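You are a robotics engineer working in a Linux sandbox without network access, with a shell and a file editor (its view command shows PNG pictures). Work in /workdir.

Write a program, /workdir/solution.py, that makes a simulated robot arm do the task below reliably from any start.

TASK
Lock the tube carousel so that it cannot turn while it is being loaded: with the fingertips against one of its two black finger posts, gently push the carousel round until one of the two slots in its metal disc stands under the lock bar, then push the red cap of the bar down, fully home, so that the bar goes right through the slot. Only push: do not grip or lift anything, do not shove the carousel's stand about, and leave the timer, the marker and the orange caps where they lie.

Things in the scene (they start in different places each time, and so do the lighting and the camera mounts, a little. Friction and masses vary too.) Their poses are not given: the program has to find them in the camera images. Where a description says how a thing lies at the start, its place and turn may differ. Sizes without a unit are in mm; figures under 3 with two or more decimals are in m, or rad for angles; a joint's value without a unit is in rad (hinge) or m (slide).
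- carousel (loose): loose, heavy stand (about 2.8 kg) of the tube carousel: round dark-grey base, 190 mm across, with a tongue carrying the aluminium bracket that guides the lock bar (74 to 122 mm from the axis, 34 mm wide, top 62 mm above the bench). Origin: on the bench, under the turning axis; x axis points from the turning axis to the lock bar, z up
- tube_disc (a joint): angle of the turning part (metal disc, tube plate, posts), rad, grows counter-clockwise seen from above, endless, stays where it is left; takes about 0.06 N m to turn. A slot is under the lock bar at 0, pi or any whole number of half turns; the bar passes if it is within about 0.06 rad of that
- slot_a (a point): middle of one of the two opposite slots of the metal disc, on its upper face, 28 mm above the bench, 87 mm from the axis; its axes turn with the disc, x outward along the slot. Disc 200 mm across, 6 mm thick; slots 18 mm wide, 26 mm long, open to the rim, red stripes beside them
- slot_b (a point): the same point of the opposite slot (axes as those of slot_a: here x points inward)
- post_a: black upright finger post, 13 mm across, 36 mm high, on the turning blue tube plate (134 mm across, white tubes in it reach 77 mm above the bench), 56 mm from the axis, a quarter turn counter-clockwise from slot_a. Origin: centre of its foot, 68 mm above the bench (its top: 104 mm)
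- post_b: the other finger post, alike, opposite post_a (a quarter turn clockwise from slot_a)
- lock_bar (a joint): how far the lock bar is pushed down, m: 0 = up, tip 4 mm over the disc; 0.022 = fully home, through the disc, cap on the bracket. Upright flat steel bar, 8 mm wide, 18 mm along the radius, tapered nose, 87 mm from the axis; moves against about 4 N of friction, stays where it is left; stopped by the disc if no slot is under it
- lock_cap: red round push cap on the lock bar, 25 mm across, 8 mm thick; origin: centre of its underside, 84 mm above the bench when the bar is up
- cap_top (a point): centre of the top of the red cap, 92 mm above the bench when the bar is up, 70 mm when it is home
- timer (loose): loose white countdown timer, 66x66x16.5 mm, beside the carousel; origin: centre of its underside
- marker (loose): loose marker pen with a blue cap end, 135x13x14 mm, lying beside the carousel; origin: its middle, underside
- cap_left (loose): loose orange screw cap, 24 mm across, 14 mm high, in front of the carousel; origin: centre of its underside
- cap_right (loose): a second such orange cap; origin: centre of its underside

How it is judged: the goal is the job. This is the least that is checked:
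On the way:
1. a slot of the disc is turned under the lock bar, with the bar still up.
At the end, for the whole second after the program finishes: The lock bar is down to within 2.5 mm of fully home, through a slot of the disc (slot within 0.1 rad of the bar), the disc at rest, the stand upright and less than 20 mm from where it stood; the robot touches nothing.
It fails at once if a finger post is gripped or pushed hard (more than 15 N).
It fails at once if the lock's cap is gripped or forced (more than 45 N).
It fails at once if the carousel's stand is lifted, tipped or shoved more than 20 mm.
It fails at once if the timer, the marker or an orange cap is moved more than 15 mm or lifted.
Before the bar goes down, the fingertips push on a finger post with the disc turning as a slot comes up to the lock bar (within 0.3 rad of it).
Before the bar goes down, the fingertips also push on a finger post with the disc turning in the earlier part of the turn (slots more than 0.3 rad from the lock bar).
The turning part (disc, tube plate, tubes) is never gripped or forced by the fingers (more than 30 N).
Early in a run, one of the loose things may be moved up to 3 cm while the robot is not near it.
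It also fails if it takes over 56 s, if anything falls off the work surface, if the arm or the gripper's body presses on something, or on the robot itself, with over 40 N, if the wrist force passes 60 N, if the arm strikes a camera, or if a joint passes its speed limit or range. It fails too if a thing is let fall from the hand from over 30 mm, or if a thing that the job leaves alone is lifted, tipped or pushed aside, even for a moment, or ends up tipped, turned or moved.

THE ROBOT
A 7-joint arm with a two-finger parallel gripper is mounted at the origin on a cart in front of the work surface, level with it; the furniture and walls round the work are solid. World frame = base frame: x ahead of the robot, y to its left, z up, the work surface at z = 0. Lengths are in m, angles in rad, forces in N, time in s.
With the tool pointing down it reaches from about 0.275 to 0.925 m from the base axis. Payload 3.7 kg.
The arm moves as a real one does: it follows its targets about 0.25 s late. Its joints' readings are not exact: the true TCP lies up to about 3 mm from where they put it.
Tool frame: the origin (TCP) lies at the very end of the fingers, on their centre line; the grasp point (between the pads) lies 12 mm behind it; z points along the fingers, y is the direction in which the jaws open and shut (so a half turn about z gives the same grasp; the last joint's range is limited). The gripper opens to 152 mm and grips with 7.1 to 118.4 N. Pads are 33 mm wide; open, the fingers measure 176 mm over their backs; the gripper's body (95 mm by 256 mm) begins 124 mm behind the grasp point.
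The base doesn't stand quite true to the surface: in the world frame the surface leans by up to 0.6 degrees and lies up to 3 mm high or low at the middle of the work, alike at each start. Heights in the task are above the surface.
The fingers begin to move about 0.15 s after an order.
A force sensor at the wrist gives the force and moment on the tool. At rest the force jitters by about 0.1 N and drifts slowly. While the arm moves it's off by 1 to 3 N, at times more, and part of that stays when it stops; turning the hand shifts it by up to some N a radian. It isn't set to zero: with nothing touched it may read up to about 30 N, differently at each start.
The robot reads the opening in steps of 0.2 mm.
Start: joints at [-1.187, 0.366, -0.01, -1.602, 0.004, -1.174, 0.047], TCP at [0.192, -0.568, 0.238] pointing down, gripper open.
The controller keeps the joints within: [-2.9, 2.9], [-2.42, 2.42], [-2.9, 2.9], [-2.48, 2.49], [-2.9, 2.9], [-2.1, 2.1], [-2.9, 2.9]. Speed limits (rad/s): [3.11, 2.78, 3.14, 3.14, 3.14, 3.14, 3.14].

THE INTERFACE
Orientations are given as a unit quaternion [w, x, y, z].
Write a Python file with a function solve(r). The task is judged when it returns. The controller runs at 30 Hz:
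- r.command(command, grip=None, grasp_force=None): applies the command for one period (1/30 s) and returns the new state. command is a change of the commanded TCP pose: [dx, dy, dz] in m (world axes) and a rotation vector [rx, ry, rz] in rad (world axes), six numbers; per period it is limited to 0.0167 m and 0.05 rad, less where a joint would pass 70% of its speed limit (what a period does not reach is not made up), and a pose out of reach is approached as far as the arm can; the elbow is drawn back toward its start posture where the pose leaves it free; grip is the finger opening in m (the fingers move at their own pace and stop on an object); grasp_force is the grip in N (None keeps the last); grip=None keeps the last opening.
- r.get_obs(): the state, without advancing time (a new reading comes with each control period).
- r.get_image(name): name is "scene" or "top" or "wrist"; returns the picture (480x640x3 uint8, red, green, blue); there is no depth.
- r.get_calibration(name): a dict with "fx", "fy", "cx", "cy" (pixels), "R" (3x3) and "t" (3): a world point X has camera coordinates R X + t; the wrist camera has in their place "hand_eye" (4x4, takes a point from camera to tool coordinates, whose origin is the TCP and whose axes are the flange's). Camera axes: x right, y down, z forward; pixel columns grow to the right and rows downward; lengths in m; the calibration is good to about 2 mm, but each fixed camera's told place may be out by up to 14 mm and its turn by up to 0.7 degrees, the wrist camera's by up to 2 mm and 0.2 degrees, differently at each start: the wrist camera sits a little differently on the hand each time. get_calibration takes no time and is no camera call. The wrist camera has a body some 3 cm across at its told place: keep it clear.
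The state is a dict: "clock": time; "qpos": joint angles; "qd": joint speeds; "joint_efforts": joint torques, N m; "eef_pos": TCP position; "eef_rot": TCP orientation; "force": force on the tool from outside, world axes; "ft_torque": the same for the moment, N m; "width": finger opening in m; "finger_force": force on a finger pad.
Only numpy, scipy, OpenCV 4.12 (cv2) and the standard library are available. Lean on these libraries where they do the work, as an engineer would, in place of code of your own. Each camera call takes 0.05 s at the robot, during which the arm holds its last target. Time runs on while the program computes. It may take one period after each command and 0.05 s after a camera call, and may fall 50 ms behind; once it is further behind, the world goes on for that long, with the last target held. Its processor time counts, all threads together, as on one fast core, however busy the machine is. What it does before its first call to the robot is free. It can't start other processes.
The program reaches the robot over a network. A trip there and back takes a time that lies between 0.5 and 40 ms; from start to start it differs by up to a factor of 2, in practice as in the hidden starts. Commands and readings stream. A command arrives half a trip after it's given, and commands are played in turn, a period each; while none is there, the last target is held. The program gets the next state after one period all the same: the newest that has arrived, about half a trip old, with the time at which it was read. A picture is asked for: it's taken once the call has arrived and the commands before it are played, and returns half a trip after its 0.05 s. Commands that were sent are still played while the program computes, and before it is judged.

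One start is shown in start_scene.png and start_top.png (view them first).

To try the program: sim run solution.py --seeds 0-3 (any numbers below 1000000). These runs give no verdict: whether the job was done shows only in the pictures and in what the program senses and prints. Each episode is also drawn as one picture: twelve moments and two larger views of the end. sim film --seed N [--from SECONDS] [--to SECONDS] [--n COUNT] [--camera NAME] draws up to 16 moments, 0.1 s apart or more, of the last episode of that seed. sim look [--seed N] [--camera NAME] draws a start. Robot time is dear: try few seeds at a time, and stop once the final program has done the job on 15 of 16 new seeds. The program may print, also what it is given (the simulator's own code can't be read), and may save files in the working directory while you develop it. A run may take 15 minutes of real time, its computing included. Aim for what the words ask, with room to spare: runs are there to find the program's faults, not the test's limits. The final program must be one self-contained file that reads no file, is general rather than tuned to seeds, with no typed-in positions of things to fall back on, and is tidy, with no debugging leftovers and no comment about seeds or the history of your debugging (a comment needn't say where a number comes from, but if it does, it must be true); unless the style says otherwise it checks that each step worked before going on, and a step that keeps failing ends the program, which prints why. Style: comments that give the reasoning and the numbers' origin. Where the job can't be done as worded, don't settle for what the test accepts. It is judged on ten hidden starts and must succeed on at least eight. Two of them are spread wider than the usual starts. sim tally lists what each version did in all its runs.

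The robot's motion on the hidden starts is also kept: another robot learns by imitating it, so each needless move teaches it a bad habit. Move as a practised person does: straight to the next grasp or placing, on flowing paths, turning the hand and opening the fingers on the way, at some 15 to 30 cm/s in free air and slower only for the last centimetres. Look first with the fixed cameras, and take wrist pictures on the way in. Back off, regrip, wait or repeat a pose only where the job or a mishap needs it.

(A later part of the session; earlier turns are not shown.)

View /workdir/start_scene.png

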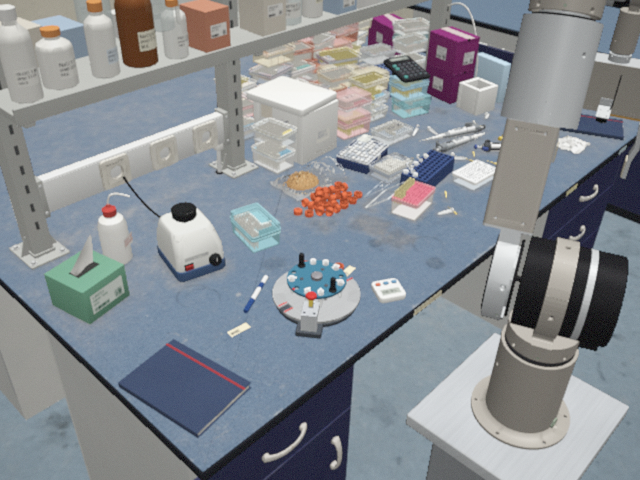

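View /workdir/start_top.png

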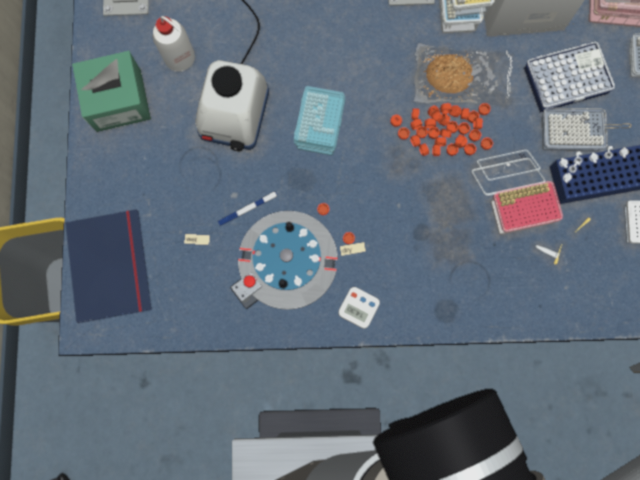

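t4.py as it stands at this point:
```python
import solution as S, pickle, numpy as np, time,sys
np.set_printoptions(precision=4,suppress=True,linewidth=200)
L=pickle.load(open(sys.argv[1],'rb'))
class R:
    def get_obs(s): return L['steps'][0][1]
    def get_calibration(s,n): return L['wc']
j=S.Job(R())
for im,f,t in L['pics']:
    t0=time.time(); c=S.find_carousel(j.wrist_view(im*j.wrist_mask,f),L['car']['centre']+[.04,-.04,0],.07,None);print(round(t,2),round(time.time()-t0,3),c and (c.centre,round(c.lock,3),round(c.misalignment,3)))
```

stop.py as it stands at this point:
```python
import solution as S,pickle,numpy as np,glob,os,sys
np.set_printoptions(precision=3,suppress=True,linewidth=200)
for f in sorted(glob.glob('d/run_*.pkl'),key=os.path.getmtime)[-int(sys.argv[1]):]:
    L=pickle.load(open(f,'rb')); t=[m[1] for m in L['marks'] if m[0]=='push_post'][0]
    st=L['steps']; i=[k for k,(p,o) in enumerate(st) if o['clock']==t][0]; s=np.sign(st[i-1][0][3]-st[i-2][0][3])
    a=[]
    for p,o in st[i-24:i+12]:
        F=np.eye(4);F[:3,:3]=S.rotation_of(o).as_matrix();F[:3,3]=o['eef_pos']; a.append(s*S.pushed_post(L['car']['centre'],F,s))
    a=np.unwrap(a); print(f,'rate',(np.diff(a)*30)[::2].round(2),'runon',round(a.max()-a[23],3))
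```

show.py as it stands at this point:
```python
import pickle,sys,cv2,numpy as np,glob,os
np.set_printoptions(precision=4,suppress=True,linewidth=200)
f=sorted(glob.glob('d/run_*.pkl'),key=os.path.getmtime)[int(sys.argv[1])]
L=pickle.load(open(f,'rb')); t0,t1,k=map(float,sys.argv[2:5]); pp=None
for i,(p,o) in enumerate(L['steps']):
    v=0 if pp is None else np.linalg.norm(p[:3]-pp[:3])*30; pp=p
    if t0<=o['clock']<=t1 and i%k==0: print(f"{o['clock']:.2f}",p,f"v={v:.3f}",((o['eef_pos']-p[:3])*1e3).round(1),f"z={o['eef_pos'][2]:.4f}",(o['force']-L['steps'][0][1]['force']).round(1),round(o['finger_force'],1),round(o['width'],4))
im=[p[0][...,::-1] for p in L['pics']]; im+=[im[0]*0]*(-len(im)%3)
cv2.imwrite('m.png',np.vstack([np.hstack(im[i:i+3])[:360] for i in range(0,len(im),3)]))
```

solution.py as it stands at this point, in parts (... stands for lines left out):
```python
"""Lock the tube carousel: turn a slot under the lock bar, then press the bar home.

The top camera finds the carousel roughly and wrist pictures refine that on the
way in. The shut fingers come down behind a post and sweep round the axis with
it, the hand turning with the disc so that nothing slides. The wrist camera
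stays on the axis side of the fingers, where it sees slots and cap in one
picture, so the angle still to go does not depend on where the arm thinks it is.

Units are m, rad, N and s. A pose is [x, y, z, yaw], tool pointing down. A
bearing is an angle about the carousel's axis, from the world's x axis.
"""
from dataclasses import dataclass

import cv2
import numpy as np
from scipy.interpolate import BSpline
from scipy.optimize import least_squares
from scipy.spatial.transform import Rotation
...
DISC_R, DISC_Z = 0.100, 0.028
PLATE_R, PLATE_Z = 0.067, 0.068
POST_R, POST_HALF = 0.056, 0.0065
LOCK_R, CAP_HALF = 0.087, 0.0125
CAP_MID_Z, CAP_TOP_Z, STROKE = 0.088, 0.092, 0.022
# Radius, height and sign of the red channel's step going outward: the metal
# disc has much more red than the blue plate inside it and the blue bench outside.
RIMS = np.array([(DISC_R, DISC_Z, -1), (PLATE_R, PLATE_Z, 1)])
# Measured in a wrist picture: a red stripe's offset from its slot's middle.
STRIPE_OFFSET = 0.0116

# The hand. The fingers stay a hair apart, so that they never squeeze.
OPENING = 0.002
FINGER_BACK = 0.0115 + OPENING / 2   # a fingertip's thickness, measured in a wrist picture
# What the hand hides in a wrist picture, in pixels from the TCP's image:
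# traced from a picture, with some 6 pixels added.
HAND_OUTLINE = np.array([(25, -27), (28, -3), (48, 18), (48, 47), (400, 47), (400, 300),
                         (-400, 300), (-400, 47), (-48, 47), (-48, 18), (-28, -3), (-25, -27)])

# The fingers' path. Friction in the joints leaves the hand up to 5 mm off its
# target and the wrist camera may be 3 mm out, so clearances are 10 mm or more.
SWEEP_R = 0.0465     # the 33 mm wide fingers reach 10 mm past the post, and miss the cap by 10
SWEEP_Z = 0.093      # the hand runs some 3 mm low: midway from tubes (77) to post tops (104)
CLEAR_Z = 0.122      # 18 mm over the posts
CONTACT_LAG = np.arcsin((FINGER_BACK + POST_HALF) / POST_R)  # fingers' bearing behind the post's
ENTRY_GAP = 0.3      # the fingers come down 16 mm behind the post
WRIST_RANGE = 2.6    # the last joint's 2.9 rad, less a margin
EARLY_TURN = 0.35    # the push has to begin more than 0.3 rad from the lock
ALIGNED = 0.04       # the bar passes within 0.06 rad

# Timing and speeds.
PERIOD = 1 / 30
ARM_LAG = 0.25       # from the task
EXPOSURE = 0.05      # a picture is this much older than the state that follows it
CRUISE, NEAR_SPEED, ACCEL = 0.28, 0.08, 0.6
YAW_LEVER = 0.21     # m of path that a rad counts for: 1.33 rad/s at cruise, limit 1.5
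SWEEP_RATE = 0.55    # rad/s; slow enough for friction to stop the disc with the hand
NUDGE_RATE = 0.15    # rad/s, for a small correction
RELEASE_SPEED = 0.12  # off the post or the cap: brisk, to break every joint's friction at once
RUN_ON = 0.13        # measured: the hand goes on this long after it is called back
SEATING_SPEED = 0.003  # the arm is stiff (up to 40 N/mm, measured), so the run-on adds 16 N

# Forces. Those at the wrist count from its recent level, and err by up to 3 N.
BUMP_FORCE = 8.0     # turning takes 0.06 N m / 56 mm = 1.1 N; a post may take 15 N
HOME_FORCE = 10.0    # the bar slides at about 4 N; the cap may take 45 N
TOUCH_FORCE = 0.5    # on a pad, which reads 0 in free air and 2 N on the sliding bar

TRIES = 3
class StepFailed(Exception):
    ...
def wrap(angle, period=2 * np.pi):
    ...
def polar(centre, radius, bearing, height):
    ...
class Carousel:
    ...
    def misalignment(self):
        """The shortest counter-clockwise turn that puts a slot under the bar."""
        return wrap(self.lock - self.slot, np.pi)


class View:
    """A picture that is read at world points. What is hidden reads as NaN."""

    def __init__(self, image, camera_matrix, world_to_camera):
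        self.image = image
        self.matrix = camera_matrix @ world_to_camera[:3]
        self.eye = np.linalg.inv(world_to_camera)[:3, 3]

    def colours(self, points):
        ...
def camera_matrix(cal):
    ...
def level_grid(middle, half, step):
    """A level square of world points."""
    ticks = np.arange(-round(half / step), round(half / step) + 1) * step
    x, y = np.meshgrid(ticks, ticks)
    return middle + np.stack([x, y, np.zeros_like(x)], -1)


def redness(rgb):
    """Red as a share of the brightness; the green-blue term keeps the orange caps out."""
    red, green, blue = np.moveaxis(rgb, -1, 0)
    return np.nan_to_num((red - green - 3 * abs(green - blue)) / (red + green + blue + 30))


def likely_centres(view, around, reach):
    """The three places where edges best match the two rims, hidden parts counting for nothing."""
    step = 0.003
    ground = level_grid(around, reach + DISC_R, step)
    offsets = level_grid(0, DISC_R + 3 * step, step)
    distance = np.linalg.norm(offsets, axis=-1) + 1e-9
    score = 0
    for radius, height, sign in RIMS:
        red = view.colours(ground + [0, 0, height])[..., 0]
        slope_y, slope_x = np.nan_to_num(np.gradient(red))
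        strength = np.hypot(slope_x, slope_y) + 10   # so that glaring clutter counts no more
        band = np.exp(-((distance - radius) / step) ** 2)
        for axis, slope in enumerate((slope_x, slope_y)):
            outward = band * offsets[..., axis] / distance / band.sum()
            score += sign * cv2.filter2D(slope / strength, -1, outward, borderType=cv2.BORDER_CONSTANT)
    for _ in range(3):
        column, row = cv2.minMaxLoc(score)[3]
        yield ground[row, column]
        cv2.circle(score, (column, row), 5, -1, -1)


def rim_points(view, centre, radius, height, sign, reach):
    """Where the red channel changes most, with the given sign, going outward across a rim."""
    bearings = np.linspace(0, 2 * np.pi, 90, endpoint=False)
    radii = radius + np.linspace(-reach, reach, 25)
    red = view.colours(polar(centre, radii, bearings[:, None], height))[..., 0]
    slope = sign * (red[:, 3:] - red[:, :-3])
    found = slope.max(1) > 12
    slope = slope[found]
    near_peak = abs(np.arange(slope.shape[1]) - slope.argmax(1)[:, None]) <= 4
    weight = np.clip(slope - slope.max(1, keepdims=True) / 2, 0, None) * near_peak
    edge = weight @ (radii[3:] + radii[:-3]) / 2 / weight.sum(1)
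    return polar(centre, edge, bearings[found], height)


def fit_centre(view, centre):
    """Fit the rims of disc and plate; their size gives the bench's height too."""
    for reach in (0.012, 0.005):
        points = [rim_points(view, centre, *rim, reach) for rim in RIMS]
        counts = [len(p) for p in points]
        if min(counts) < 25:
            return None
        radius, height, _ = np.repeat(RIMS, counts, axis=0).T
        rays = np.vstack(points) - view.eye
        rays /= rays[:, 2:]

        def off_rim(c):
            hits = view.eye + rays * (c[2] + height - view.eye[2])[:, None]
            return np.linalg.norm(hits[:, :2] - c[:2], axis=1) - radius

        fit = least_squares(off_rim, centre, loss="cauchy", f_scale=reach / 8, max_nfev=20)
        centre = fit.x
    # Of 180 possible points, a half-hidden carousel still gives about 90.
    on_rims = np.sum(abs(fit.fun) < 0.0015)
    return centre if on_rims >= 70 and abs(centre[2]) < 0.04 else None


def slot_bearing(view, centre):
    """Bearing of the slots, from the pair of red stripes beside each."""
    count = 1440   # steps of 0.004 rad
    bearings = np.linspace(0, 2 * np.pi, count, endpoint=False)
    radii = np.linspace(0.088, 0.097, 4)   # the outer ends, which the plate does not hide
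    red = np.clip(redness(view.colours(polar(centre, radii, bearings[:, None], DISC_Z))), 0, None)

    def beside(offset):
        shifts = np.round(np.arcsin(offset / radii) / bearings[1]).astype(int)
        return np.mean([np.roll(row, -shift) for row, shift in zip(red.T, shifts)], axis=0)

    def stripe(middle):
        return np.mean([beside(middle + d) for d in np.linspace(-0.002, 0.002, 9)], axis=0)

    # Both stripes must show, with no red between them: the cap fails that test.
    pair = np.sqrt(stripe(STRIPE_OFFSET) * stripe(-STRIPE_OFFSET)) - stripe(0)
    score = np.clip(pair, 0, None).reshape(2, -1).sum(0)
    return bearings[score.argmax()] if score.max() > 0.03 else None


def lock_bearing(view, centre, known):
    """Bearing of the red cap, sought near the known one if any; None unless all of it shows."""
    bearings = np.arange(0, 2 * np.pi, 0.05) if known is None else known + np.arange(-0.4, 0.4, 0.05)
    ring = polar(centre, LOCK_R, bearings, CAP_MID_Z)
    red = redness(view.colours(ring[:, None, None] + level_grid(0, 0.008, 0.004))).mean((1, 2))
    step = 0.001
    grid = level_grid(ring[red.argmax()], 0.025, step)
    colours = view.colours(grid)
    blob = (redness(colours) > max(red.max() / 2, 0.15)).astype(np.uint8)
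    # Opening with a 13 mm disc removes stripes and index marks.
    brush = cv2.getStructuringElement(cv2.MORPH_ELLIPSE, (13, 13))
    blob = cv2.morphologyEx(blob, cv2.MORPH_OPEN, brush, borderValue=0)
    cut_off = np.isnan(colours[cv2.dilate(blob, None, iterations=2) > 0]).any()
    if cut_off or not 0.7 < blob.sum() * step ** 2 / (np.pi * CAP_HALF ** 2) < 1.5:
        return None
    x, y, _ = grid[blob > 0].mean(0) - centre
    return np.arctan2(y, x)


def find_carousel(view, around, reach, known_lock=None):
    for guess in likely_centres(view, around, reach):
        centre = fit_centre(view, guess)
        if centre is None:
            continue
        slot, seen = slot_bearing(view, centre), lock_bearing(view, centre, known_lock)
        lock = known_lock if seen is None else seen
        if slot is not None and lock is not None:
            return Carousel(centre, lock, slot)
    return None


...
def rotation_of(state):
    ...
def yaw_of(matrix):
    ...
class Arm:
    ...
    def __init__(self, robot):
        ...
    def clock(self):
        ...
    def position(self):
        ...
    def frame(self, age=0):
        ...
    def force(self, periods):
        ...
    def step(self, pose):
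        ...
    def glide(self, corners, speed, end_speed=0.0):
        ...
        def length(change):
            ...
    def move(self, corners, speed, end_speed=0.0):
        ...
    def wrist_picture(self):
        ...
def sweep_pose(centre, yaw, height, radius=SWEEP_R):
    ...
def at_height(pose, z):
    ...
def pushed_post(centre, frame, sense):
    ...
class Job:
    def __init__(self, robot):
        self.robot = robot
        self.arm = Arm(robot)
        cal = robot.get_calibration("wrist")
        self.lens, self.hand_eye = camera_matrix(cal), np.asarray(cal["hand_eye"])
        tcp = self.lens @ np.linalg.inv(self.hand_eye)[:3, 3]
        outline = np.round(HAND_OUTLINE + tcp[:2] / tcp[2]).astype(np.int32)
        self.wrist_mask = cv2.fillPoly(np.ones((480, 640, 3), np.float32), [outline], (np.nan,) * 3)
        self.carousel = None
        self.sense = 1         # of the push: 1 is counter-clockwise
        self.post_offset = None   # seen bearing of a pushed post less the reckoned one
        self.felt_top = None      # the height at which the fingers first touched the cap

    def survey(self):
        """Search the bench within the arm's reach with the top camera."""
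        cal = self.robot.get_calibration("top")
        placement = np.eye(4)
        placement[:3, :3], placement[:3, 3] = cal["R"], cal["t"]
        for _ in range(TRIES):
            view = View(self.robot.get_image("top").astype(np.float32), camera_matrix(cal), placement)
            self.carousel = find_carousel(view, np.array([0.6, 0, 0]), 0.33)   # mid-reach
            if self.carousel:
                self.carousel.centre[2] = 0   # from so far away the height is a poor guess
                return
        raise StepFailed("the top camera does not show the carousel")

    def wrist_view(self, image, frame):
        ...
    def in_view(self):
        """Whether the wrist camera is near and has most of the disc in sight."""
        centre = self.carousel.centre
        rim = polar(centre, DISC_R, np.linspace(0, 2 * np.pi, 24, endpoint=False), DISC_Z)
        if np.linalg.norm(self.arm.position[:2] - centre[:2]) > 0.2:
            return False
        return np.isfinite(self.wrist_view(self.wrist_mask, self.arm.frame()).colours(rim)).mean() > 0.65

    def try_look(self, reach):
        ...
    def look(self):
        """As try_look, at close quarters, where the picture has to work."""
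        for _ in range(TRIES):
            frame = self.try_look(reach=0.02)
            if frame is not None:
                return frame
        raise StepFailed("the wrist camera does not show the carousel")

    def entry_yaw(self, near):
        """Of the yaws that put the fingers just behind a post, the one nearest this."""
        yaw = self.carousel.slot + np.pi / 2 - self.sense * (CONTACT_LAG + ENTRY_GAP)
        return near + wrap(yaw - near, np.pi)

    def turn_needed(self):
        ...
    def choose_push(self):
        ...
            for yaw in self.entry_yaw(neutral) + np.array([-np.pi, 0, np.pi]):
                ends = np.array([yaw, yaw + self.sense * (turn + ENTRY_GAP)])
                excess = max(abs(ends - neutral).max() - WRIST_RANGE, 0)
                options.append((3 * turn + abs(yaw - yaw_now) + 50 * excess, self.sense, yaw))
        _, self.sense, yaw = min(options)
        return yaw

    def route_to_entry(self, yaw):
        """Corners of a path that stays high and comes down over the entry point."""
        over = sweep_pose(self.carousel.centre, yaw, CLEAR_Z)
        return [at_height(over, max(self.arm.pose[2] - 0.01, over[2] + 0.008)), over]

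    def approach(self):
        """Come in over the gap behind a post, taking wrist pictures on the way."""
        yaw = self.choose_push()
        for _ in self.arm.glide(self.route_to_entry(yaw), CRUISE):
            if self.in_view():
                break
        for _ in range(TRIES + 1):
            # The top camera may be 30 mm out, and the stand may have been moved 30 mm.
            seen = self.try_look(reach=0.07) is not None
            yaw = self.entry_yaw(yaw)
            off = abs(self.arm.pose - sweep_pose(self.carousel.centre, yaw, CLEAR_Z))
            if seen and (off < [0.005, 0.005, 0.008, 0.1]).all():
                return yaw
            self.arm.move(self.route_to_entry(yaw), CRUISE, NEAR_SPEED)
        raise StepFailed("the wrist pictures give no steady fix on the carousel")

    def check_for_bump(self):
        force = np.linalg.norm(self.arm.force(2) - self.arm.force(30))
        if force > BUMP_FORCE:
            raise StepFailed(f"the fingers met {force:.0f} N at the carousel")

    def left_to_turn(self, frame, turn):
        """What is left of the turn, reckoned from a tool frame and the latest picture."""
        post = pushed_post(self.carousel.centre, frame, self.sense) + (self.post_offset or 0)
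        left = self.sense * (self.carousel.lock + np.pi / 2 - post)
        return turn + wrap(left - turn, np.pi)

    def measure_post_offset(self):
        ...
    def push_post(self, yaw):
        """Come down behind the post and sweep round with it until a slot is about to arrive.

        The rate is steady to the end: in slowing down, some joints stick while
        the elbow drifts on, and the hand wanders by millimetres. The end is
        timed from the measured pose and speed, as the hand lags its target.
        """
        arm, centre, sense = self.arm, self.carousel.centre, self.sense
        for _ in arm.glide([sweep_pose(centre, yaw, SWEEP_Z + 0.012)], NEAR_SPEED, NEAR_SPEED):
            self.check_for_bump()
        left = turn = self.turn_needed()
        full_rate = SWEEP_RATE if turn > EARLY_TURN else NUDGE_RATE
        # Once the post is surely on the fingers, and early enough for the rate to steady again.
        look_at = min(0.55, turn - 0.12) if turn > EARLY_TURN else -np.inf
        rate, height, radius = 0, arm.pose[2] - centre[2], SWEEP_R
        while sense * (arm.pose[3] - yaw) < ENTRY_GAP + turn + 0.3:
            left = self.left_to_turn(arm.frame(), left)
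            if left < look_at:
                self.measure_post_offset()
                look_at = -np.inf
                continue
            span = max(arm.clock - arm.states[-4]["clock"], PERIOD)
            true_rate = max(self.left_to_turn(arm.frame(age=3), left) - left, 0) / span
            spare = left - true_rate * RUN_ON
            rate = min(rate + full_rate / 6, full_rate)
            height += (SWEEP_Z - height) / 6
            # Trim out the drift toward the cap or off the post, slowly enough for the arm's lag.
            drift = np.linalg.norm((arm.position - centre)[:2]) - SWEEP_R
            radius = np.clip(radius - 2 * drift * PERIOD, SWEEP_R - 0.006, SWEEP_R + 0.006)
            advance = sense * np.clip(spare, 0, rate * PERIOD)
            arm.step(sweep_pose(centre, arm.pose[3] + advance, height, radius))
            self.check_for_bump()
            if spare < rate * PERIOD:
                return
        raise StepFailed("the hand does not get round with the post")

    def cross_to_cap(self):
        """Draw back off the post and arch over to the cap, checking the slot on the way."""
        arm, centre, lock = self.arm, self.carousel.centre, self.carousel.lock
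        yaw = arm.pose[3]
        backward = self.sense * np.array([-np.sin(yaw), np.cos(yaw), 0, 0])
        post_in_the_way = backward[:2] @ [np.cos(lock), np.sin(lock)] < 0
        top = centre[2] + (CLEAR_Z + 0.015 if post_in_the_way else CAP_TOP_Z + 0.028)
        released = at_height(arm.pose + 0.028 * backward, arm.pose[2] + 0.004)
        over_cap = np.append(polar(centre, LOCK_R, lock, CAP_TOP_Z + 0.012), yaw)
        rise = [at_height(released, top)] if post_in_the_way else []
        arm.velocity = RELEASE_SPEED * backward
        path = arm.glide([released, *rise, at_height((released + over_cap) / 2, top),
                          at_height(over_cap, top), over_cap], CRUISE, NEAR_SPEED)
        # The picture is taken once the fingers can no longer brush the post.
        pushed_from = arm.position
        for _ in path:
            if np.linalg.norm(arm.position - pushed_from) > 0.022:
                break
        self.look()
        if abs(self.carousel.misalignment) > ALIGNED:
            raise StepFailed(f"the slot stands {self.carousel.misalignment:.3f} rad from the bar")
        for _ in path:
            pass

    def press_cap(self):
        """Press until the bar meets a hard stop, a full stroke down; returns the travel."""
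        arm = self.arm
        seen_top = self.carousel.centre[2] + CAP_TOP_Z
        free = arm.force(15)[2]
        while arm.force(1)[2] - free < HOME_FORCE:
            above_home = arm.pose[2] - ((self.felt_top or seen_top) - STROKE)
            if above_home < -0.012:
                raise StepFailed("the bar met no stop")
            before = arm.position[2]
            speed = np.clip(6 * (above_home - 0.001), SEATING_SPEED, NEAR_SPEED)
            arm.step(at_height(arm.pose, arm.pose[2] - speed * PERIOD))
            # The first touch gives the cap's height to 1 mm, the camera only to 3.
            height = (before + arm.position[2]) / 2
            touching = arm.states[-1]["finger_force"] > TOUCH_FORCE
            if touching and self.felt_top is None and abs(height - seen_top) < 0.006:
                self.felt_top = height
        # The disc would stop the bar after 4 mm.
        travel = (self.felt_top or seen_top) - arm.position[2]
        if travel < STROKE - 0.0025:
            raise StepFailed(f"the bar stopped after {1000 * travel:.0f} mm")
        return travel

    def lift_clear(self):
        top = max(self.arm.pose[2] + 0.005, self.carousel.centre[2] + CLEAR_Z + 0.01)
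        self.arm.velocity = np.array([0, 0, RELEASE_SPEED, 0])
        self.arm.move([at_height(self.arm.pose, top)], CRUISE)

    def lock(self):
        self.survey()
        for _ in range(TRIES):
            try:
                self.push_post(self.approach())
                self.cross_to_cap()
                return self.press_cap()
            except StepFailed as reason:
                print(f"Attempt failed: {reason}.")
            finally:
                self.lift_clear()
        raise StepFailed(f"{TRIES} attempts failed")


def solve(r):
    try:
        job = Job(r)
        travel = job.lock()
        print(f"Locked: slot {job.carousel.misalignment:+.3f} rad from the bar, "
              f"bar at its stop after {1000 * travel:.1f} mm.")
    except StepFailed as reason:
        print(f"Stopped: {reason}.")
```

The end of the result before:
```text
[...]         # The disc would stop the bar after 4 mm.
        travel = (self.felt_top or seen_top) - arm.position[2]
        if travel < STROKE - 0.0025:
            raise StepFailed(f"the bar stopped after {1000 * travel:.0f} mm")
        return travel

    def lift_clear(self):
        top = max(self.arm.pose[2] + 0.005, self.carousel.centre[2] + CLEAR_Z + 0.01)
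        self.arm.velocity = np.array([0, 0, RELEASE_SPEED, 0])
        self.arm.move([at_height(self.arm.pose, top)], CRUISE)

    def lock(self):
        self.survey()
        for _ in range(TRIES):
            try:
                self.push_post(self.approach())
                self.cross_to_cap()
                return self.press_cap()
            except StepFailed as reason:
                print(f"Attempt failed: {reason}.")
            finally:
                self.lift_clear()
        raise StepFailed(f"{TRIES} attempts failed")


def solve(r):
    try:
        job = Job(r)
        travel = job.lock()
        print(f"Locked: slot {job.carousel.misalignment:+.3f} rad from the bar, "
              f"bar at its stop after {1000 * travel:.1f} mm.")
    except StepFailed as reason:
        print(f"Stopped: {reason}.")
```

```bash
cd /workdir; python3 - <<'E'
s=open('solution.py').read()
def between(a,b,new):
    global s
    i=s.index(a); j=s.index(b,i); s=s[:i]+new+s[j:]
def rep(a,b):
    global s
    assert s.count(a)==1,a
    s=s.replace(a,b)
rep('''it, the hand turning with the disc so that nothing slides. The wrist camera
stays on the axis side of the fingers, where it sees slots and cap in one
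picture, so the angle still to go does not depend on where the arm thinks it is.
''','''it, the hand turning with the disc so that the post stays put on the finger. The
wrist camera stays on the axis side of the fingers, where one picture shows both
slots and cap, so it measures the angle between them whatever the arm's errors.
The cap is pressed only once such a picture shows a slot under the bar.
''')
between("# The fingers' path.","CLEAR_Z =",'''# The fingers' path. Friction in the joints was measured to leave the hand up to
# 6 mm off its target, and the wrist camera may be 3 mm out: hence gaps of 10 mm.
SWEEP_R = 0.046      # the 33 mm wide fingers reach 10 mm past the post, and miss the cap by 11
SWEEP_Z = 0.093      # the hand runs some 3 mm low: midway from tubes (77) to post tops (104)
''')
between("# Timing and speeds.","# Forces.",'''# Timing and speeds.
PERIOD = 1 / 30
EXPOSURE = 0.05        # a picture is this much older than the state that follows it
RUN_ON = 0.13          # measured: the hand goes on this long after it is called back
CRUISE, NEAR_SPEED, ACCEL = 0.28, 0.08, 0.6
YAW_LEVER = 0.21       # m of path that a rad counts for: 1.33 rad/s at cruise, limit 1.5
SWEEP_RATE = 0.55      # rad/s; slow enough for friction to stop the disc with the hand
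NUDGE_RATE = 0.15      # rad/s, for a small correction
RELEASE_SPEED = 0.12   # off the post or the cap: brisk, to overcome the joints' friction at once
SEATING_SPEED = 0.003  # the arm is stiff (up to 40 N/mm, measured): the run-on adds up to 16 N

''')
rep('''# The hand. The fingers''','''# The arm's reach from its base, from the task: where the carousel is sought.
REACH_MIDDLE, REACH_HALF = np.array([0.6, 0, 0]), 0.325

# The hand. The fingers''')
rep("np.array([0.6, 0, 0]), 0.33)   # mid-reach","REACH_MIDDLE, REACH_HALF)")
rep("abs(centre[2]) < 0.04","abs(centre[2]) < 0.06")
rep('''            view = View(self.robot.get_image("top").astype(np.float32), camera_matrix(cal), placement)
''','''            image = self.robot.get_image("top").astype(np.float32)
            view = View(image, camera_matrix(cal), placement)
''')
rep('''        self.sense = 1         # of the push: 1 is counter-clockwise
''','''        self.sense = None         # of the push: 1 is counter-clockwise
        self.turn = None          # the size of the push
''')
between('    def entry_yaw','    def route_to_entry','''    def entry_yaw(self, sense, near):
        """Of the yaws that put the fingers just behind a post, the one nearest this."""
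        yaw = self.carousel.slot + np.pi / 2 - sense * (CONTACT_LAG + ENTRY_GAP)
        return near + wrap(yaw - near, np.pi)

    def choose_push(self):
        """Pick the sense and the post: a short turn, little twist of the hand, wrist in range."""
        centre, yaw_now = self.carousel.centre, self.arm.pose[3]
        neutral = np.arctan2(centre[1], centre[0])   # the yaw with the last joint mid-range
        options = []
        for sense in (1, -1):
            turn = (sense * self.carousel.misalignment) % np.pi
            if turn < EARLY_TURN and self.post_offset is None:   # not so for a correction
                continue
            for yaw in self.entry_yaw(sense, neutral) + np.array([-np.pi, 0, np.pi]):
                ends = np.array([yaw, yaw + sense * (turn + ENTRY_GAP)])
                excess = max(abs(ends - neutral).max() - WRIST_RANGE, 0)
                # The hand twists on the way in for free; the slow sweep costs time.
                options.append((3 * turn + abs(yaw - yaw_now) + 50 * excess, sense, turn, yaw))
        _, self.sense, self.turn, yaw = min(options)
        return yaw

''')
rep("yaw = self.entry_yaw(yaw)\n","yaw = self.entry_yaw(self.sense, yaw)\n            self.turn += wrap(self.sense * self.carousel.misalignment - self.turn, np.pi)\n")
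rep("left = turn = self.turn_needed()","left = turn = self.turn")
rep('''    def left_to_turn(self, frame, turn):
        """What is left of the turn, reckoned from a tool frame and the latest picture."""''','''    def left_to_turn(self, frame, about):
        """What is left of the turn, from a tool frame; `about` settles which slot is meant."""''')
rep("return turn + wrap(left - turn, np.pi)","return about + wrap(left - about, np.pi)")
between("            rate = min(rate + full_rate / 6","            advance = sense",'''            # Over some six periods the descent bends into the sweep.
            rate = min(rate + full_rate / 6, full_rate)
            height += (SWEEP_Z - height) / 6
            if rate == full_rate:
                # Trim out drift toward the cap or off the post, slowly enough for the arm's lag.
                drift = np.linalg.norm((arm.position - centre)[:2]) - SWEEP_R
                radius = np.clip(radius - 2 * drift * PERIOD, SWEEP_R - 0.006, SWEEP_R + 0.006)
''')
rep("height to 1 mm, the camera only to 3.","height to about 1 mm, the camera only to 3.")
rep('''        top = centre[2] + (CLEAR_Z + 0.015''','''        # The spline cuts its corners, so they lie well above what has to be cleared.
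        top = centre[2] + (CLEAR_Z + 0.015''')
rep('''    def press_cap(self):''','''    def turn_disc(self):
        self.push_post(self.approach())
        self.cross_to_cap()

    def press_cap(self):''')
between("    def lock(self):","def solve(",'''    def persist(self, step, aim):
        """Try a step until it works, lifting the hand clear after each failure."""
        for _ in range(TRIES):
            try:
                return step()
            except StepFailed as reason:
                print(f"Failed to {aim}: {reason}.")
                self.lift_clear()
        raise StepFailed(f"{TRIES} attempts to {aim} failed")


''')
s=s[:s.index("def solve(")]+'''def solve(r):
    job = Job(r)
    try:
        job.survey()
        job.persist(job.turn_disc, "turn a slot under the bar")
        travel = job.persist(job.press_cap, "press the bar home")
    except StepFailed as reason:
        print(f"Stopped: {reason}.")
        return
    job.lift_clear()
    print(f"Locked: slot {job.carousel.misalignment:+.3f} rad from the bar, "
          f"bar at its stop after {1000 * travel:.1f} mm.")
'''
rep('''            score += sign * cv2.filter2D(slope / strength, -1, outward, borderType=cv2.BORDER_CONSTANT)''','''            score += cv2.filter2D(slope / strength, -1, sign * outward,
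                                  borderType=cv2.BORDER_CONSTANT)''')
rep('''    bearings = np.arange(0, 2 * np.pi, 0.05) if known is None else known + np.arange(-0.4, 0.4, 0.05)
    ring = polar(centre, LOCK_R, bearings, CAP_MID_Z)''','''    first, last = (0, 2 * np.pi) if known is None else (known - 0.4, known + 0.4)
    ring = polar(centre, LOCK_R, np.arange(first, last, 0.05), CAP_MID_Z)''')
rep('''        return np.isfinite(self.wrist_view(self.wrist_mask, self.arm.frame()).colours(rim)).mean() > 0.65''','''        visible = np.isfinite(self.wrist_view(self.wrist_mask, self.arm.frame()).colours(rim))
        return visible.mean() > 0.65''')
open('solution.py','w').write(s)
E
mkdir -p tops; for s in $(seq 200 229); do f=$(sim look --seed $s --camera top | awk '{print $2}'); cp $f tops/$s.png; done
cat > t5.py <<'E'
import pickle,cv2,numpy as np,glob
src=open('solution.py').read()
src=src.replace("    return centre if on_rims","    D['rim']=int(on_rims)\n    return centre if on_rims").replace("    return bearings[score.argmax()]","    D['stripe']=round(float(score.max()),2); D['2nd']=round(float(np.roll(score,-score.argmax())[40:-40].max()),2)\n    return bearings[score.argmax()]").replace("    if cut_off or","    D['area']=round(blob.sum()*step**2/np.pi/CAP_HALF**2,2); D['red']=round(float(red.max()),2)\n    if cut_off or")
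D={}; S={'D':D,'__name__':'__main__'}; exec(src,S)
np.set_printoptions(precision=3,suppress=True,linewidth=200,legacy='1.25')
cal=pickle.load(open('d/p0.pkl','rb'))['top'][1]
M=np.eye(4);M[:3,:3]=cal['R'];M[:3,3]=cal['t']
bad={}
for f in sorted(glob.glob('tops/*.png')):
    im=cv2.imread(f)[...,::-1].astype(np.float32)
    fc=lambda im:S['find_carousel'](S['View'](im,S['camera_matrix'](cal),M),S['REACH_MIDDLE'],S['REACH_HALF'])
    c=fc(im); print(f,c and (c.centre,round(c.lock,2),round(c.misalignment,2)),D)
    for g in ([.5,.5,.5],[1.4,1.4,1.4],[1.15,1,.82],[.82,1,1.18],[.9,1.12,.9]):
        k=fc(np.clip(im*np.float32(g),0,255))
        if k is None or abs(k.misalignment-c.misalignment)>.05: bad.setdefault(str(g),[]).append(f[5:8])
print(bad)
E
python3 t5.py
```

```text
tops/200.png (array([ 0.536,  0.024, -0.004]), 2.5, 1.41) {'rim': 152, 'stripe': 0.35, '2nd': 0.0, 'area': 0.83, 'red': 0.32}
tops/201.png (array([ 0.502,  0.076, -0.034]), 0.14, 1.17) {'rim': 153, 'stripe': 0.3, '2nd': 0.0, 'area': 0.78, 'red': 0.3}
tops/202.png (array([ 0.555, -0.059, -0.005]), 0.34, -1.15) {'rim': 154, 'stripe': 0.29, '2nd': 0.0, 'area': 0.74, 'red': 0.29}
tops/203.png (array([ 0.56 ,  0.128, -0.008]), 2.52, -1.19) {'rim': 154, 'stripe': 0.23, '2nd': 0.0, 'area': 0.76, 'red': 0.32}
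tops/204.png (array([ 0.55 ,  0.112, -0.007]), 2.71, -0.53) {'rim': 158, 'stripe': 0.27, '2nd': 0.0, 'area': 0.79, 'red': 0.34}
tops/205.png (array([0.526, 0.088, 0.002]), 2.86, -1.41) {'rim': 159, 'stripe': 0.25, '2nd': 0.0, 'area': 0.74, 'red': 0.32}
tops/206.png (array([ 0.53 , -0.055, -0.027]), -0.36, 0.74) {'rim': 153, 'stripe': 0.22, '2nd': 0.0, 'area': 0.76, 'red': 0.3}
tops/207.png (array([ 0.536,  0.043, -0.019]), -0.17, 0.91) {'rim': 158, 'stripe': 0.29, '2nd': 0.0, 'area': 0.75, 'red': 0.33}
tops/208.png (array([ 0.563,  0.157, -0.016]), 2.39, 0.67) {'rim': 146, 'stripe': 0.27, '2nd': 0.14, 'area': 0.76, 'red': 0.28}
tops/209.png (array([0.497, 0.08 , 0.   ]), -1.8, -0.77) {'rim': 159, 'stripe': 0.21, '2nd': 0.0, 'area': 0.73, 'red': 0.28}
tops/210.png (array([ 0.555,  0.094, -0.012]), -3.11, -0.54) {'rim': 163, 'stripe': 0.23, '2nd': 0.0, 'area': 0.76, 'red': 0.26}
tops/211.png (array([ 0.571,  0.059, -0.023]), 2.77, -1.2) {'rim': 159, 'stripe': 0.24, '2nd': 0.0, 'area': 0.8, 'red': 0.32}
tops/212.png (array([ 0.546, -0.013, -0.022]), -2.81, -0.88) {'rim': 155, 'stripe': 0.25, '2nd': 0.0, 'area': 0.73, 'red': 0.28}
tops/213.png (array([ 0.594,  0.095, -0.   ]), 0.3, -1.34) {'rim': 155, 'stripe': 0.21, '2nd': 0.0, 'area': 0.74, 'red': 0.3}
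tops/214.png (array([ 0.557, -0.082,  0.001]), -0.13, -1.5) {'rim': 114, 'stripe': 0.26, '2nd': 0.0, 'area': 0.77, 'red': 0.29}
tops/215.png (array([ 0.613, -0.048,  0.007]), 0.67, 1.51) {'rim': 146, 'stripe': 0.28, '2nd': 0.0, 'area': 0.8, 'red': 0.29}
tops/216.png (array([ 0.532, -0.029, -0.016]), -0.67, 1.22) {'rim': 156, 'stripe': 0.28, '2nd': 0.0, 'area': 0.78, 'red': 0.32}
tops/217.png (array([ 0.609,  0.   , -0.014]), 0.73, -1.24) {'rim': 146, 'stripe': 0.21, '2nd': 0.0, 'area': 0.75, 'red': 0.3}
tops/218.png (array([ 0.569,  0.146, -0.02 ]), 2.03, -0.86) {'rim': 150, 'stripe': 0.29, '2nd': 0.0, 'area': 0.77, 'red': 0.33}
tops/219.png (array([ 0.556,  0.059, -0.013]), -0.66, -0.99) {'rim': 147, 'stripe': 0.23, '2nd': 0.0, 'area': 0.72, 'red': 0.25}
tops/220.png (array([ 0.554, -0.088, -0.018]), 1.24, -1.22) {'rim': 157, 'stripe': 0.2, '2nd': 0.0, 'area': 0.71, 'red': 0.27}
tops/221.png (array([ 0.549,  0.127, -0.016]), 2.51, -1.18) {'rim': 150, 'stripe': 0.25, '2nd': 0.0, 'area': 0.75, 'red': 0.28}
tops/222.png (array([ 0.506,  0.047, -0.013]), 0.11, 0.73) {'rim': 144, 'stripe': 0.24, '2nd': 0.0, 'area': 0.76, 'red': 0.28}
tops/223.png (array([ 0.556, -0.071, -0.034]), -0.88, 1.16) {'rim': 159, 'stripe': 0.25, '2nd': 0.0, 'area': 0.74, 'red': 0.31}
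tops/224.png (array([ 0.492, -0.055, -0.01 ]), -0.7, 0.96) {'rim': 145, 'stripe': 0.26, '2nd': 0.0, 'area': 0.73, 'red': 0.27}
tops/225.png (array([ 0.56 ,  0.082, -0.017]), -2.96, 1.24) {'rim': 156, 'stripe': 0.29, '2nd': 0.0, 'area': 0.78, 'red': 0.3}
tops/226.png (array([ 0.548,  0.065, -0.02 ]), 2.07, 1.33) {'rim': 157, 'stripe': 0.18, '2nd': 0.0, 'area': 0.71, 'red': 0.29}
tops/227.png (array([ 0.543,  0.152, -0.012]), -0.5, 0.83) {'rim': 155, 'stripe': 0.21, '2nd': 0.0, 'area': 0.75, 'red': 0.29}
tops/228.png (array([ 0.572,  0.091, -0.008]), 0.19, 1.04) {'rim': 153, 'stripe': 0.25, '2nd': 0.0, 'area': 0.7, 'red': 0.25}
tops/229.png (array([ 0.532,  0.141, -0.006]), -1.31, 1.33) {'rim': 156, 'stripe': 0.24, '2nd': 0.0, 'area': 0.74, 'red': 0.28}
{'[0.5, 0.5, 0.5]': ['200', '201', '202', '203', '204', '205', '206', '207', '208', '209', '211', '212', '213', '214', '215', '216', '217', '218', '219', '220', '221', '222', '223', '224', '225', '226', '228', '229'], '[0.82, 1, 1.18]': ['200', '201', '202', '203', '204', '205', '206', '207', '208', '209', '210', '211', '212', '213', '214', '215', '216', '217', '218', '219', '220', '221', '222', '223', '224', '225', '226', '227', '228', '229'], '[0.9, 1.12, 0.9]': ['200', '201', '202', '203', '204', '205', '206', '207', '208', '209', '210', '211', '212', '213', '214', '215', '216', '217', '218', '219', '220', '221', '222', '223', '224', '225', '226', '227', '228', '229'], '[1.15, 1, 0.82]': ['201', '202', '205', '206', '207', '208', '209', '210', '212', '215', '217', '219', '220', '221', '222', '223', '224', '226', '227', '228', '229'], '[1.4, 1.4, 1.4]': ['219', '220']}
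```

```bash
cd /workdir; python3 - <<'E'
s=open('solution.py').read()
def rep(a,b):
    global s
    assert s.count(a)==1,a
    s=s.replace(a,b)
rep('''    """Red as a share of the brightness; the green-blue term keeps the orange caps out."""
    red, green, blue = np.moveaxis(rgb, -1, 0)
    return np.nan_to_num((red - green - 3 * abs(green - blue)) / (red + green + blue + 30))
''','''    """Red as a share of the brightness, with orange counted out.

    The orange caps have more green than blue by 17% of their red; tinted light
    is allowed 7%.
    """
    red, green, blue = np.moveaxis(rgb, -1, 0)
    orange = np.clip(green - blue - 0.07 * red, 0, None)
    return np.nan_to_num((red - np.maximum(green, blue) - 5 * orange) / (red + green + blue + 30))
''')
rep('''    step = 0.001
    grid''','''    if red.max() < 0.15:   # the cap gives 0.3 or more
        return None
    step = 0.001
    grid''')
rep("(redness(colours) > max(red.max() / 2, 0.15))","(redness(colours) > 0.4 * red.max())")
rep("not 0.7 < blob.sum() * step ** 2 / (np.pi * CAP_HALF ** 2) < 1.5","not 0.5 < blob.sum() * step ** 2 / (np.pi * CAP_HALF ** 2) < 1.6")
open('solution.py','w').write(s)
E
python3 t5.py | awk '{print $1,$(NF-7),$(NF-6),$(NF-5),$(NF-4),$(NF-3),$(NF-2),$(NF-1),$NF}' | head -30; python3 t5.py | tail -1
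cat > t6.py <<'E'
import solution as S, pickle, numpy as np, glob
np.set_printoptions(precision=3,suppress=True,linewidth=200)
for fn in sorted(glob.glob('d/run_*.pkl')):
  L=pickle.load(open(fn,'rb'))
  class R:
    def get_obs(s): return L['steps'][0][1]
    def get_calibration(s,n): return L['wc']
  j=S.Job(R()); out=[]
  for im,f,t in L['pics'][:-1]:
    row=[]
    for g in ([1,1,1],[.5,.5,.5],[1.4,1.4,1.4],[1.15,1,.82],[.82,1,1.18],[.9,1.12,.9]):
      k=L['car']['lock']
      c=S.find_carousel(j.wrist_view(np.clip(im*np.float32(g),0,255)*j.wrist_mask,f),L['car']['centre']+[.03,-.03,0],.07,k)
      row.append(np.nan if c is None else c.misalignment)
      if len(row)==1: dl=None if c is None or c.lock==k else round(float(S.wrap(c.lock-k)),3)
    out.append((dl,round(float(np.ptp(row)),3)))
  print(fn[-10:-4],out)
E
python3 t6.py
```

```text
tops/200.png 'stripe': 0.37, '2nd': 0.0, 'area': 0.88, 'red': 0.35}
tops/201.png 'stripe': 0.32, '2nd': 0.0, 'area': 0.85, 'red': 0.33}
tops/202.png 'stripe': 0.31, '2nd': 0.0, 'area': 0.79, 'red': 0.32}
tops/203.png 'stripe': 0.29, '2nd': 0.0, 'area': 0.8, 'red': 0.35}
tops/204.png 'stripe': 0.29, '2nd': 0.0, 'area': 0.84, 'red': 0.36}
tops/205.png 'stripe': 0.27, '2nd': 0.0, 'area': 0.78, 'red': 0.35}
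tops/206.png 'stripe': 0.26, '2nd': 0.0, 'area': 0.81, 'red': 0.3}
tops/207.png 'stripe': 0.3, '2nd': 0.0, 'area': 0.79, 'red': 0.35}
tops/208.png 'stripe': 0.29, '2nd': 0.15, 'area': 0.83, 'red': 0.31}
tops/209.png 'stripe': 0.22, '2nd': 0.0, 'area': 0.8, 'red': 0.28}
tops/210.png 'stripe': 0.27, '2nd': 0.0, 'area': 0.85, 'red': 0.3}
tops/211.png 'stripe': 0.26, '2nd': 0.0, 'area': 0.83, 'red': 0.34}
tops/212.png 'stripe': 0.27, '2nd': 0.02, 'area': 0.84, 'red': 0.28}
tops/213.png 'stripe': 0.24, '2nd': 0.0, 'area': 0.81, 'red': 0.31}
tops/214.png 'stripe': 0.28, '2nd': 0.0, 'area': 0.85, 'red': 0.3}
tops/215.png 'stripe': 0.29, '2nd': 0.0, 'area': 0.85, 'red': 0.32}
tops/216.png 'stripe': 0.31, '2nd': 0.0, 'area': 0.84, 'red': 0.35}
tops/217.png 'stripe': 0.26, '2nd': 0.0, 'area': 0.81, 'red': 0.33}
tops/218.png 'stripe': 0.32, '2nd': 0.0, 'area': 0.81, 'red': 0.36}
tops/219.png 'stripe': 0.25, '2nd': 0.0, 'area': 0.85, 'red': 0.27}
tops/220.png 'stripe': 0.23, '2nd': 0.0, 'area': 0.8, 'red': 0.28}
tops/221.png 'stripe': 0.27, '2nd': 0.0, 'area': 0.85, 'red': 0.29}
tops/222.png 'stripe': 0.27, '2nd': 0.0, 'area': 0.85, 'red': 0.28}
tops/223.png 'stripe': 0.28, '2nd': 0.0, 'area': 0.78, 'red': 0.35}
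tops/224.png 'stripe': 0.27, '2nd': 0.0, 'area': 0.81, 'red': 0.29}
tops/225.png 'stripe': 0.32, '2nd': 0.0, 'area': 0.83, 'red': 0.33}
tops/226.png 'stripe': 0.25, '2nd': 0.0, 'area': 0.8, 'red': 0.3}
tops/227.png 'stripe': 0.22, '2nd': 0.0, 'area': 0.84, 'red': 0.3}
tops/228.png 'stripe': 0.27, '2nd': 0.0, 'area': 0.79, 'red': 0.28}
tops/229.png 'stripe': 0.25, '2nd': 0.03, 'area': 0.79, 'red': 0.3}
{'[0.5, 0.5, 0.5]': ['200', '201', '202', '203', '204', '205', '206', '207', '208', '211', '212', '213', '214', '215', '216', '217', '218', '219', '221', '222', '223', '224', '225', '226', '228', '229'], '[0.9, 1.12, 0.9]': ['200', '201', '202', '204', '205', '206', '207', '208', '209', '210', '211', '212', '213', '214', '215', '216', '217', '218', '219', '220', '221', '222', '223', '224', '225', '226', '227', '228', '229'], '[0.82, 1, 1.18]': ['206', '209', '213', '214', '219', '220', '226', '227', '229']}
147339 [(-0.007, 0.01), (-0.006, 0.006), (-0.007, 0.01), (-0.004, 0.006), (-0.004, 0.002), (-0.004, 0.001), (-0.004, 0.008), (-0.004, 0.001), (-0.002, 0.005), (-0.002, 0.002), (-0.002, 0.002), (0.003, 0.0), (-0.002, 0.001), (-0.001, 0.0), (-0.002, 0.002), (-0.002, 0.004), (-0.002, 0.002), (-0.001, 0.002)]
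149331 [(None, nan), (-0.001, 0.004), (0.002, 0.0), (-0.001, 0.005)]
149335 [(0.008, 0.009), (None, 0.0), (-0.002, 0.001), (-0.0, 0.003)]
149340 [(-0.007, 0.01), (None, 0.0), (0.007, 0.0), (0.003, 0.001)]
150443 [(-0.0, 0.011), (None, 0.0), (-0.003, 0.001), (0.0, 0.002)]
150446 [(0.007, 0.005), (None, 0.0), (-0.001, 0.001), (-0.001, 0.007)]
150453 [(-0.002, 0.002), (-0.002, 0.002), (0.003, 0.001), (-0.001, 0.006)]
150954 [(0.008, 0.015), (None, 0.0), (-0.002, 0.001), (0.0, 0.002)]
151102 [(None, 0.004), (None, 0.0), (0.004, 0.001), (0.002, 0.001), (None, 0.0), (0.005, 0.001), (0.001, 0.001)]
151261 [(-0.009, 0.003), (-0.003, 0.003), (-0.002, 0.002), (0.0, 0.001), (None, 0.0), (-0.0, 0.002), (-0.002, 0.005)]
```

```bash
cd /workdir; python3 - <<'E'
s=open('solution.py').read()
def rep(a,b):
    global s
    assert s.count(a)==1,a
    s=s.replace(a,b)
i=s.index('def redness'); j=s.index('def likely_centres')
s=s[:i]+'''def redness(rgb):
    """Red's lead over green and blue, as a share of the brightness."""
    return np.nan_to_num((rgb[..., 0] - rgb[..., 1:].max(-1)) / (rgb.sum(-1) + 30))


def cap_redness(rgb):
    """Redness with the orange screw caps counted out.

    They have more green than blue by about 17% of their red; tinted light is allowed 7%.
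    """
    orange = np.clip(rgb[..., 1] - rgb[..., 2] - 0.07 * rgb[..., 0], 0, None)
    return redness(rgb) - np.nan_to_num(5 * orange / (rgb.sum(-1) + 30))


'''+s[j:]
rep("    red = redness(view.colours(ring[:, None, None] + level_grid(0, 0.008, 0.004))).mean((1, 2))",
"    patches = ring[:, None, None] + level_grid(0, 0.008, 0.004)\n    red = cap_redness(view.colours(patches)).mean((1, 2))")
rep("(redness(colours) > 0.4","(cap_redness(colours) > 0.4")
rep("slope.max(1) > 12","slope.max(1) > 5   # grey levels; False where anything is hidden")
rep("if red.max() < 0.15:   # the cap gives 0.3 or more","if red.max() < 0.12:   # the cap gives about 0.3 even in the blurred top picture")
open('solution.py','w').write(s)
E
python3 t5.py | awk '{print $(NF-8)}' | head -30 | tr '\n' ' '; python3 t5.py | tail -1; python3 t6.py; sed -i 's/ | cut.*//' t3.py; python3 t4.py d/run_147339.pkl | tail -2; awk 'length>100' solution.py; python3 -m pyflakes solution.py 2>&1 | head
```

```text
157, 157, 156, 159, 162, 164, 158, 159, 150, 159, 163, 162, 157, 158, 155, 152, 160, 151, 153, 149, 164, 154, 152, 160, 156, 157, 164, 159, 157, 159, {'[0.82, 1, 1.18]': ['206', '209', '213', '219', '220', '226', '227', '229'], '[0.9, 1.12, 0.9]': ['210', '228']}
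147339 [(-0.007, 0.007), (-0.006, 0.002), (-0.007, 0.002), (-0.004, 0.002), (-0.004, 0.002), (-0.004, 0.001), (-0.004, 0.004), (-0.004, 0.001), (-0.002, 0.006), (-0.002, 0.002), (-0.002, 0.002), (0.003, 0.0), (-0.002, 0.001), (-0.001, 0.0), (-0.002, 0.002), (-0.002, 0.005), (-0.002, 0.006), (-0.001, 0.002)]
149331 [(None, nan), (-0.001, 0.004), (0.002, 0.0), (-0.001, 0.005)]
149335 [(0.008, 0.001), (None, 0.0), (-0.002, 0.001), (-0.0, 0.007)]
149340 [(-0.007, 0.008), (None, 0.0), (0.007, 0.001), (0.003, 0.005)]
150443 [(0.0, 0.007), (None, 0.0), (-0.002, 0.001), (0.001, 0.002)]
150446 [(0.007, 0.005), (None, 0.0), (-0.001, 0.001), (-0.001, 0.004)]
150453 [(-0.002, 0.002), (-0.002, 0.002), (0.003, 0.001), (-0.001, 0.005)]
150954 [(0.008, 0.005), (None, 0.0), (-0.002, 0.001), (0.0, 0.002)]
151102 [(None, 0.0), (None, 0.0), (0.004, 0.001), (0.002, 0.001), (None, 0.0), (0.005, 0.002), (0.001, 0.001)]
151261 [(-0.008, 0.001), (-0.004, 0.003), (-0.002, 0.002), (0.0, 0.001), (None, 0.0), (-0.0, 0.002), (-0.001, 0.005)]
12.65 0.011 (array([0.5111, 0.0874, 0.0027]), np.float64(-2.107), np.float64(0.001))
15.94 0.02 None
```

```bash
cd /workdir; cat solution.py tail.py > dbg.py; sim run dbg.py --seeds 214,215,220 | grep -v drawn; python3 clr.py 3
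```

```text
seed 214: ran (12.48 s)
  peaks (forces smoothed over 0.04 s; joint_speed as a share of its limit): {'wrist_N': 15.46, 'joint_speed': 0.19}
  printed:
    survey 0.0 Carousel(centre=array([ 0.5485, -0.0911,  0.    ]), lock=np.float64(-0.15463880044797076), slot=np.float64(1.3482668471656196)) -1.503
    choose_push 0.0 sense 1 yaw -0.87 near=False
      look t=2.02 tcp=[ 0.4107 -0.2283  0.2102] c=[ 0.5572 -0.0781 -0.0004] lock=-0.155 seen=True mis=-1.507 bias=-0.790
      look t=2.96 tcp=[ 0.5184 -0.0509  0.1529] c=[ 0.5566 -0.0797 -0.001 ] lock=-0.152 seen=True mis=-1.505 bias=0.094
    approach 2.96 
      look t=6.26 tcp=[ 0.5172 -0.1023  0.0896] c=[ 0.5565 -0.0801  0.    ] lock=-0.146 seen=True mis=0.561 bias=-0.011
    push_post 7.22 
      look t=7.85 tcp=[ 0.5174 -0.1154  0.1095] c=[ 0.5568 -0.0799 -0.    ] lock=-0.152 seen=True mis=-0.030 bias=0.327
    cross_to_cap 8.62 
    press_cap 10.28 short 0.0007 felt 0.09375012566376068
    lift_clear 10.78 
    Locked: slot -0.030 rad from the bar, bar at its stop after 23.1 mm.
    j7 range -1.32 0.92
    d/run_153461.pkl
seed 215: ran (11.89 s)
  peaks (forces smoothed over 0.04 s; joint_speed as a share of its limit): {'wrist_N': 13.1, 'joint_speed': 0.18}
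  printed:
    survey 0.0 Carousel(centre=array([ 0.575 , -0.0746,  0.    ]), lock=np.float64(0.6826426087123841), slot=np.float64(2.3125612588924866)) 1.512
    choose_push 0.0 sense 1 yaw 0.10 near=False
      look t=2.12 tcp=[ 0.4391 -0.2142  0.2074] c=[ 0.5791 -0.0724 -0.0006] lock=0.700 seen=True mis=1.516 bias=-0.543
      look t=2.89 tcp=[ 0.5262 -0.083   0.1516] c=[ 0.5791 -0.0749 -0.0016] lock=0.699 seen=True mis=1.515 bias=0.255
    approach 2.89 
      look t=5.99 tcp=[ 0.5701 -0.1185  0.0885] c=[ 0.578  -0.0764 -0.0005] lock=0.705 seen=True mis=0.552 bias=-0.025
    push_post 6.86 
      look t=7.49 tcp=[ 0.5778 -0.1288  0.1085] c=[ 0.5781 -0.0769  0.0002] lock=0.700 seen=True mis=-0.029 bias=0.341
    cross_to_cap 8.26 
    press_cap 9.69 short 0.0008 felt 0.09372950552789897
    lift_clear 10.19 
    Locked: slot -0.029 rad from the bar, bar at its stop after 22.8 mm.
    j7 range -2.1 0.05
    d/run_153456.pkl
seed 220: ran (11.38 s)
  peaks (forces smoothed over 0.04 s; joint_speed as a share of its limit): {'wrist_N': 15.9, 'joint_speed': 0.25}
  printed:
    survey 0.0 Carousel(centre=array([ 0.5456, -0.093 ,  0.    ]), lock=np.float64(1.2205603403034315), slot=np.float64(2.4390976296620757)) -1.219
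    choose_push 0.0 sense -1 yaw 1.51 near=False
      look t=2.08 tcp=[ 0.4496 -0.2602  0.2081] c=[ 0.5421 -0.0942  0.0006] lock=1.221 seen=False mis=-1.214 bias=0.648
      look t=2.77 tcp=[ 0.5318 -0.1495  0.158 ] c=[ 0.5407 -0.0954 -0.0002] lock=1.220 seen=True mis=-1.214 bias=0.196
    approach 2.77 
      look t=5.27 tcp=[ 0.5019 -0.1185  0.0942] c=[ 0.5422 -0.0944 -0.0001] lock=1.223 seen=True mis=-0.492 bias=0.042
    push_post 6.07 
      look t=6.76 tcp=[ 0.4929 -0.1136  0.115 ] c=[ 0.5434 -0.0946 -0.0001] lock=1.225 seen=True mis=-0.001 bias=0.333
    cross_to_cap 7.46 
    press_cap 9.19 short 0.0016 felt 0.09348810420867693
    lift_clear 9.69 
    Locked: slot -0.001 rad from the bar, bar at its stop after 22.0 mm.
    j7 range -1.55 0.09
    d/run_153458.pkl
3 run
153456 cap clr 80.2 | z at touch 89 zmin 90 | r 44-52 | padF 1.0 bump 2.4 | last contact +0.23 post clr 11.2 | press off [-1.7  2.5] peak cap 14
153458 cap clr 81.8 | z at touch 95 zmin 94 | r 45-47 | padF 1.3 bump 2.7 | last contact +0.17 post clr 14.9 | press off [ 1.2 -0.4] peak cap 15
153461 cap clr 79.8 | z at touch 92 zmin 89 | r 45-48 | padF 1.8 bump 3.2 | last contact +0.23 post clr 11.9 | press off [0.8 1.9] peak cap 16
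```

```bash
cd /workdir; python3 stop.py 3; python3 - <<'E'
import solution as S,pickle,numpy as np
for f in ('153461','153456','153458','150954','150453'):
  L=pickle.load(open(f'd/run_{f}.pkl','rb')); t=[m[1] for m in L['marks'] if m[0]=='push_post'][0]
  st=L['steps']; i=[k for k,(p,o) in enumerate(st) if o['clock']==t][0]; s=np.sign(st[i-1][0][3]-st[i-2][0][3]); a=[]
  for p,o in st[i-1:i+14]:
    F=np.eye(4);F[:3,:3]=S.rotation_of(o).as_matrix();F[:3,3]=o['eef_pos']; a.append((round(float(s*S.wrap(L['car']['lock']+np.pi/2-S.pushed_post(L['car']['centre'],F,s),np.pi)),3),round(o['finger_force'],1)))
  print(f,round(s*S.wrap(L['car']['lock']-L['car']['slot'],np.pi),3),a)
E
```

```text
d/run_153456.pkl rate [ 0.52  0.42  0.42  0.5   0.54  0.58  0.56  0.59  0.59  0.58  0.59  0.56  0.56  0.53  0.07 -0.   -0.79 -1.22] runon 0.092
d/run_153458.pkl rate [ 1.41  0.44  0.39  0.4   0.45  0.48  0.5   0.5   0.52  0.52  0.54  0.55  0.54  0.52  0.05 -0.27 -0.7  -1.1 ] runon 0.085
d/run_153461.pkl rate [ 0.38  0.42  0.45  0.52  0.52  0.53  0.52  0.53  0.52  0.56  0.53  0.55  0.54  0.53  0.01  0.06 -0.92 -1.21] runon 0.088
153461 -0.03 [(0.057, 0.5), (0.039, 0.5), (0.021, 0.5), (0.002, 0.5), (-0.015, 0.4), (-0.027, 0.1), (-0.028, 0.0), (-0.029, 0.2), (-0.031, 0.3), (-0.017, 0.0), (0.014, 0.0), (0.056, 0.0), (0.097, 0.0), (0.126, 0.0), (0.155, 0.0)]
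153456 -0.029 [(0.044, 0.7), (0.024, 0.7), (0.006, 0.7), (-0.013, 0.7), (-0.03, 0.6), (-0.043, 0.2), (-0.045, 0.2), (-0.048, 0.3), (-0.048, 0.3), (-0.039, 0.0), (-0.013, 0.0), (0.023, 0.0), (0.064, 0.0), (0.1, 0.0), (0.136, 0.0)]
153458 0.001 [(0.125, 0.7), (0.107, 0.7), (0.089, 0.7), (0.072, 0.7), (0.054, 0.6), (0.042, 0.3), (0.04, 0.0), (0.051, 0.0), (0.06, 0.0), (0.073, 0.0), (0.097, 0.0), (0.129, 0.0), (0.166, 0.0), (0.203, 0.0), (0.239, 0.0)]
150954 0.011 [(0.1, 0.7), (0.083, 0.7), (0.065, 0.7), (0.048, 0.7), (0.03, 0.6), (0.018, 0.2), (0.02, 0.0), (0.02, 0.0), (0.027, 0.0), (0.044, 0.0), (0.078, 0.0), (0.125, 0.0), (0.184, 0.0), (0.252, 0.0), (0.324, 0.0)]
150453 -0.008 [(0.07, 0.5), (0.05, 0.5), (0.031, 0.5), (0.014, 0.5), (-0.001, 0.4), (-0.012, 0.3), (-0.016, 0.8), (-0.021, 0.2), (-0.016, 0.0), (-0.002, 0.0), (0.019, 0.0), (0.049, 0.0), (0.089, 0.0), (0.132, 0.0), (0.173, 0.0)]
```

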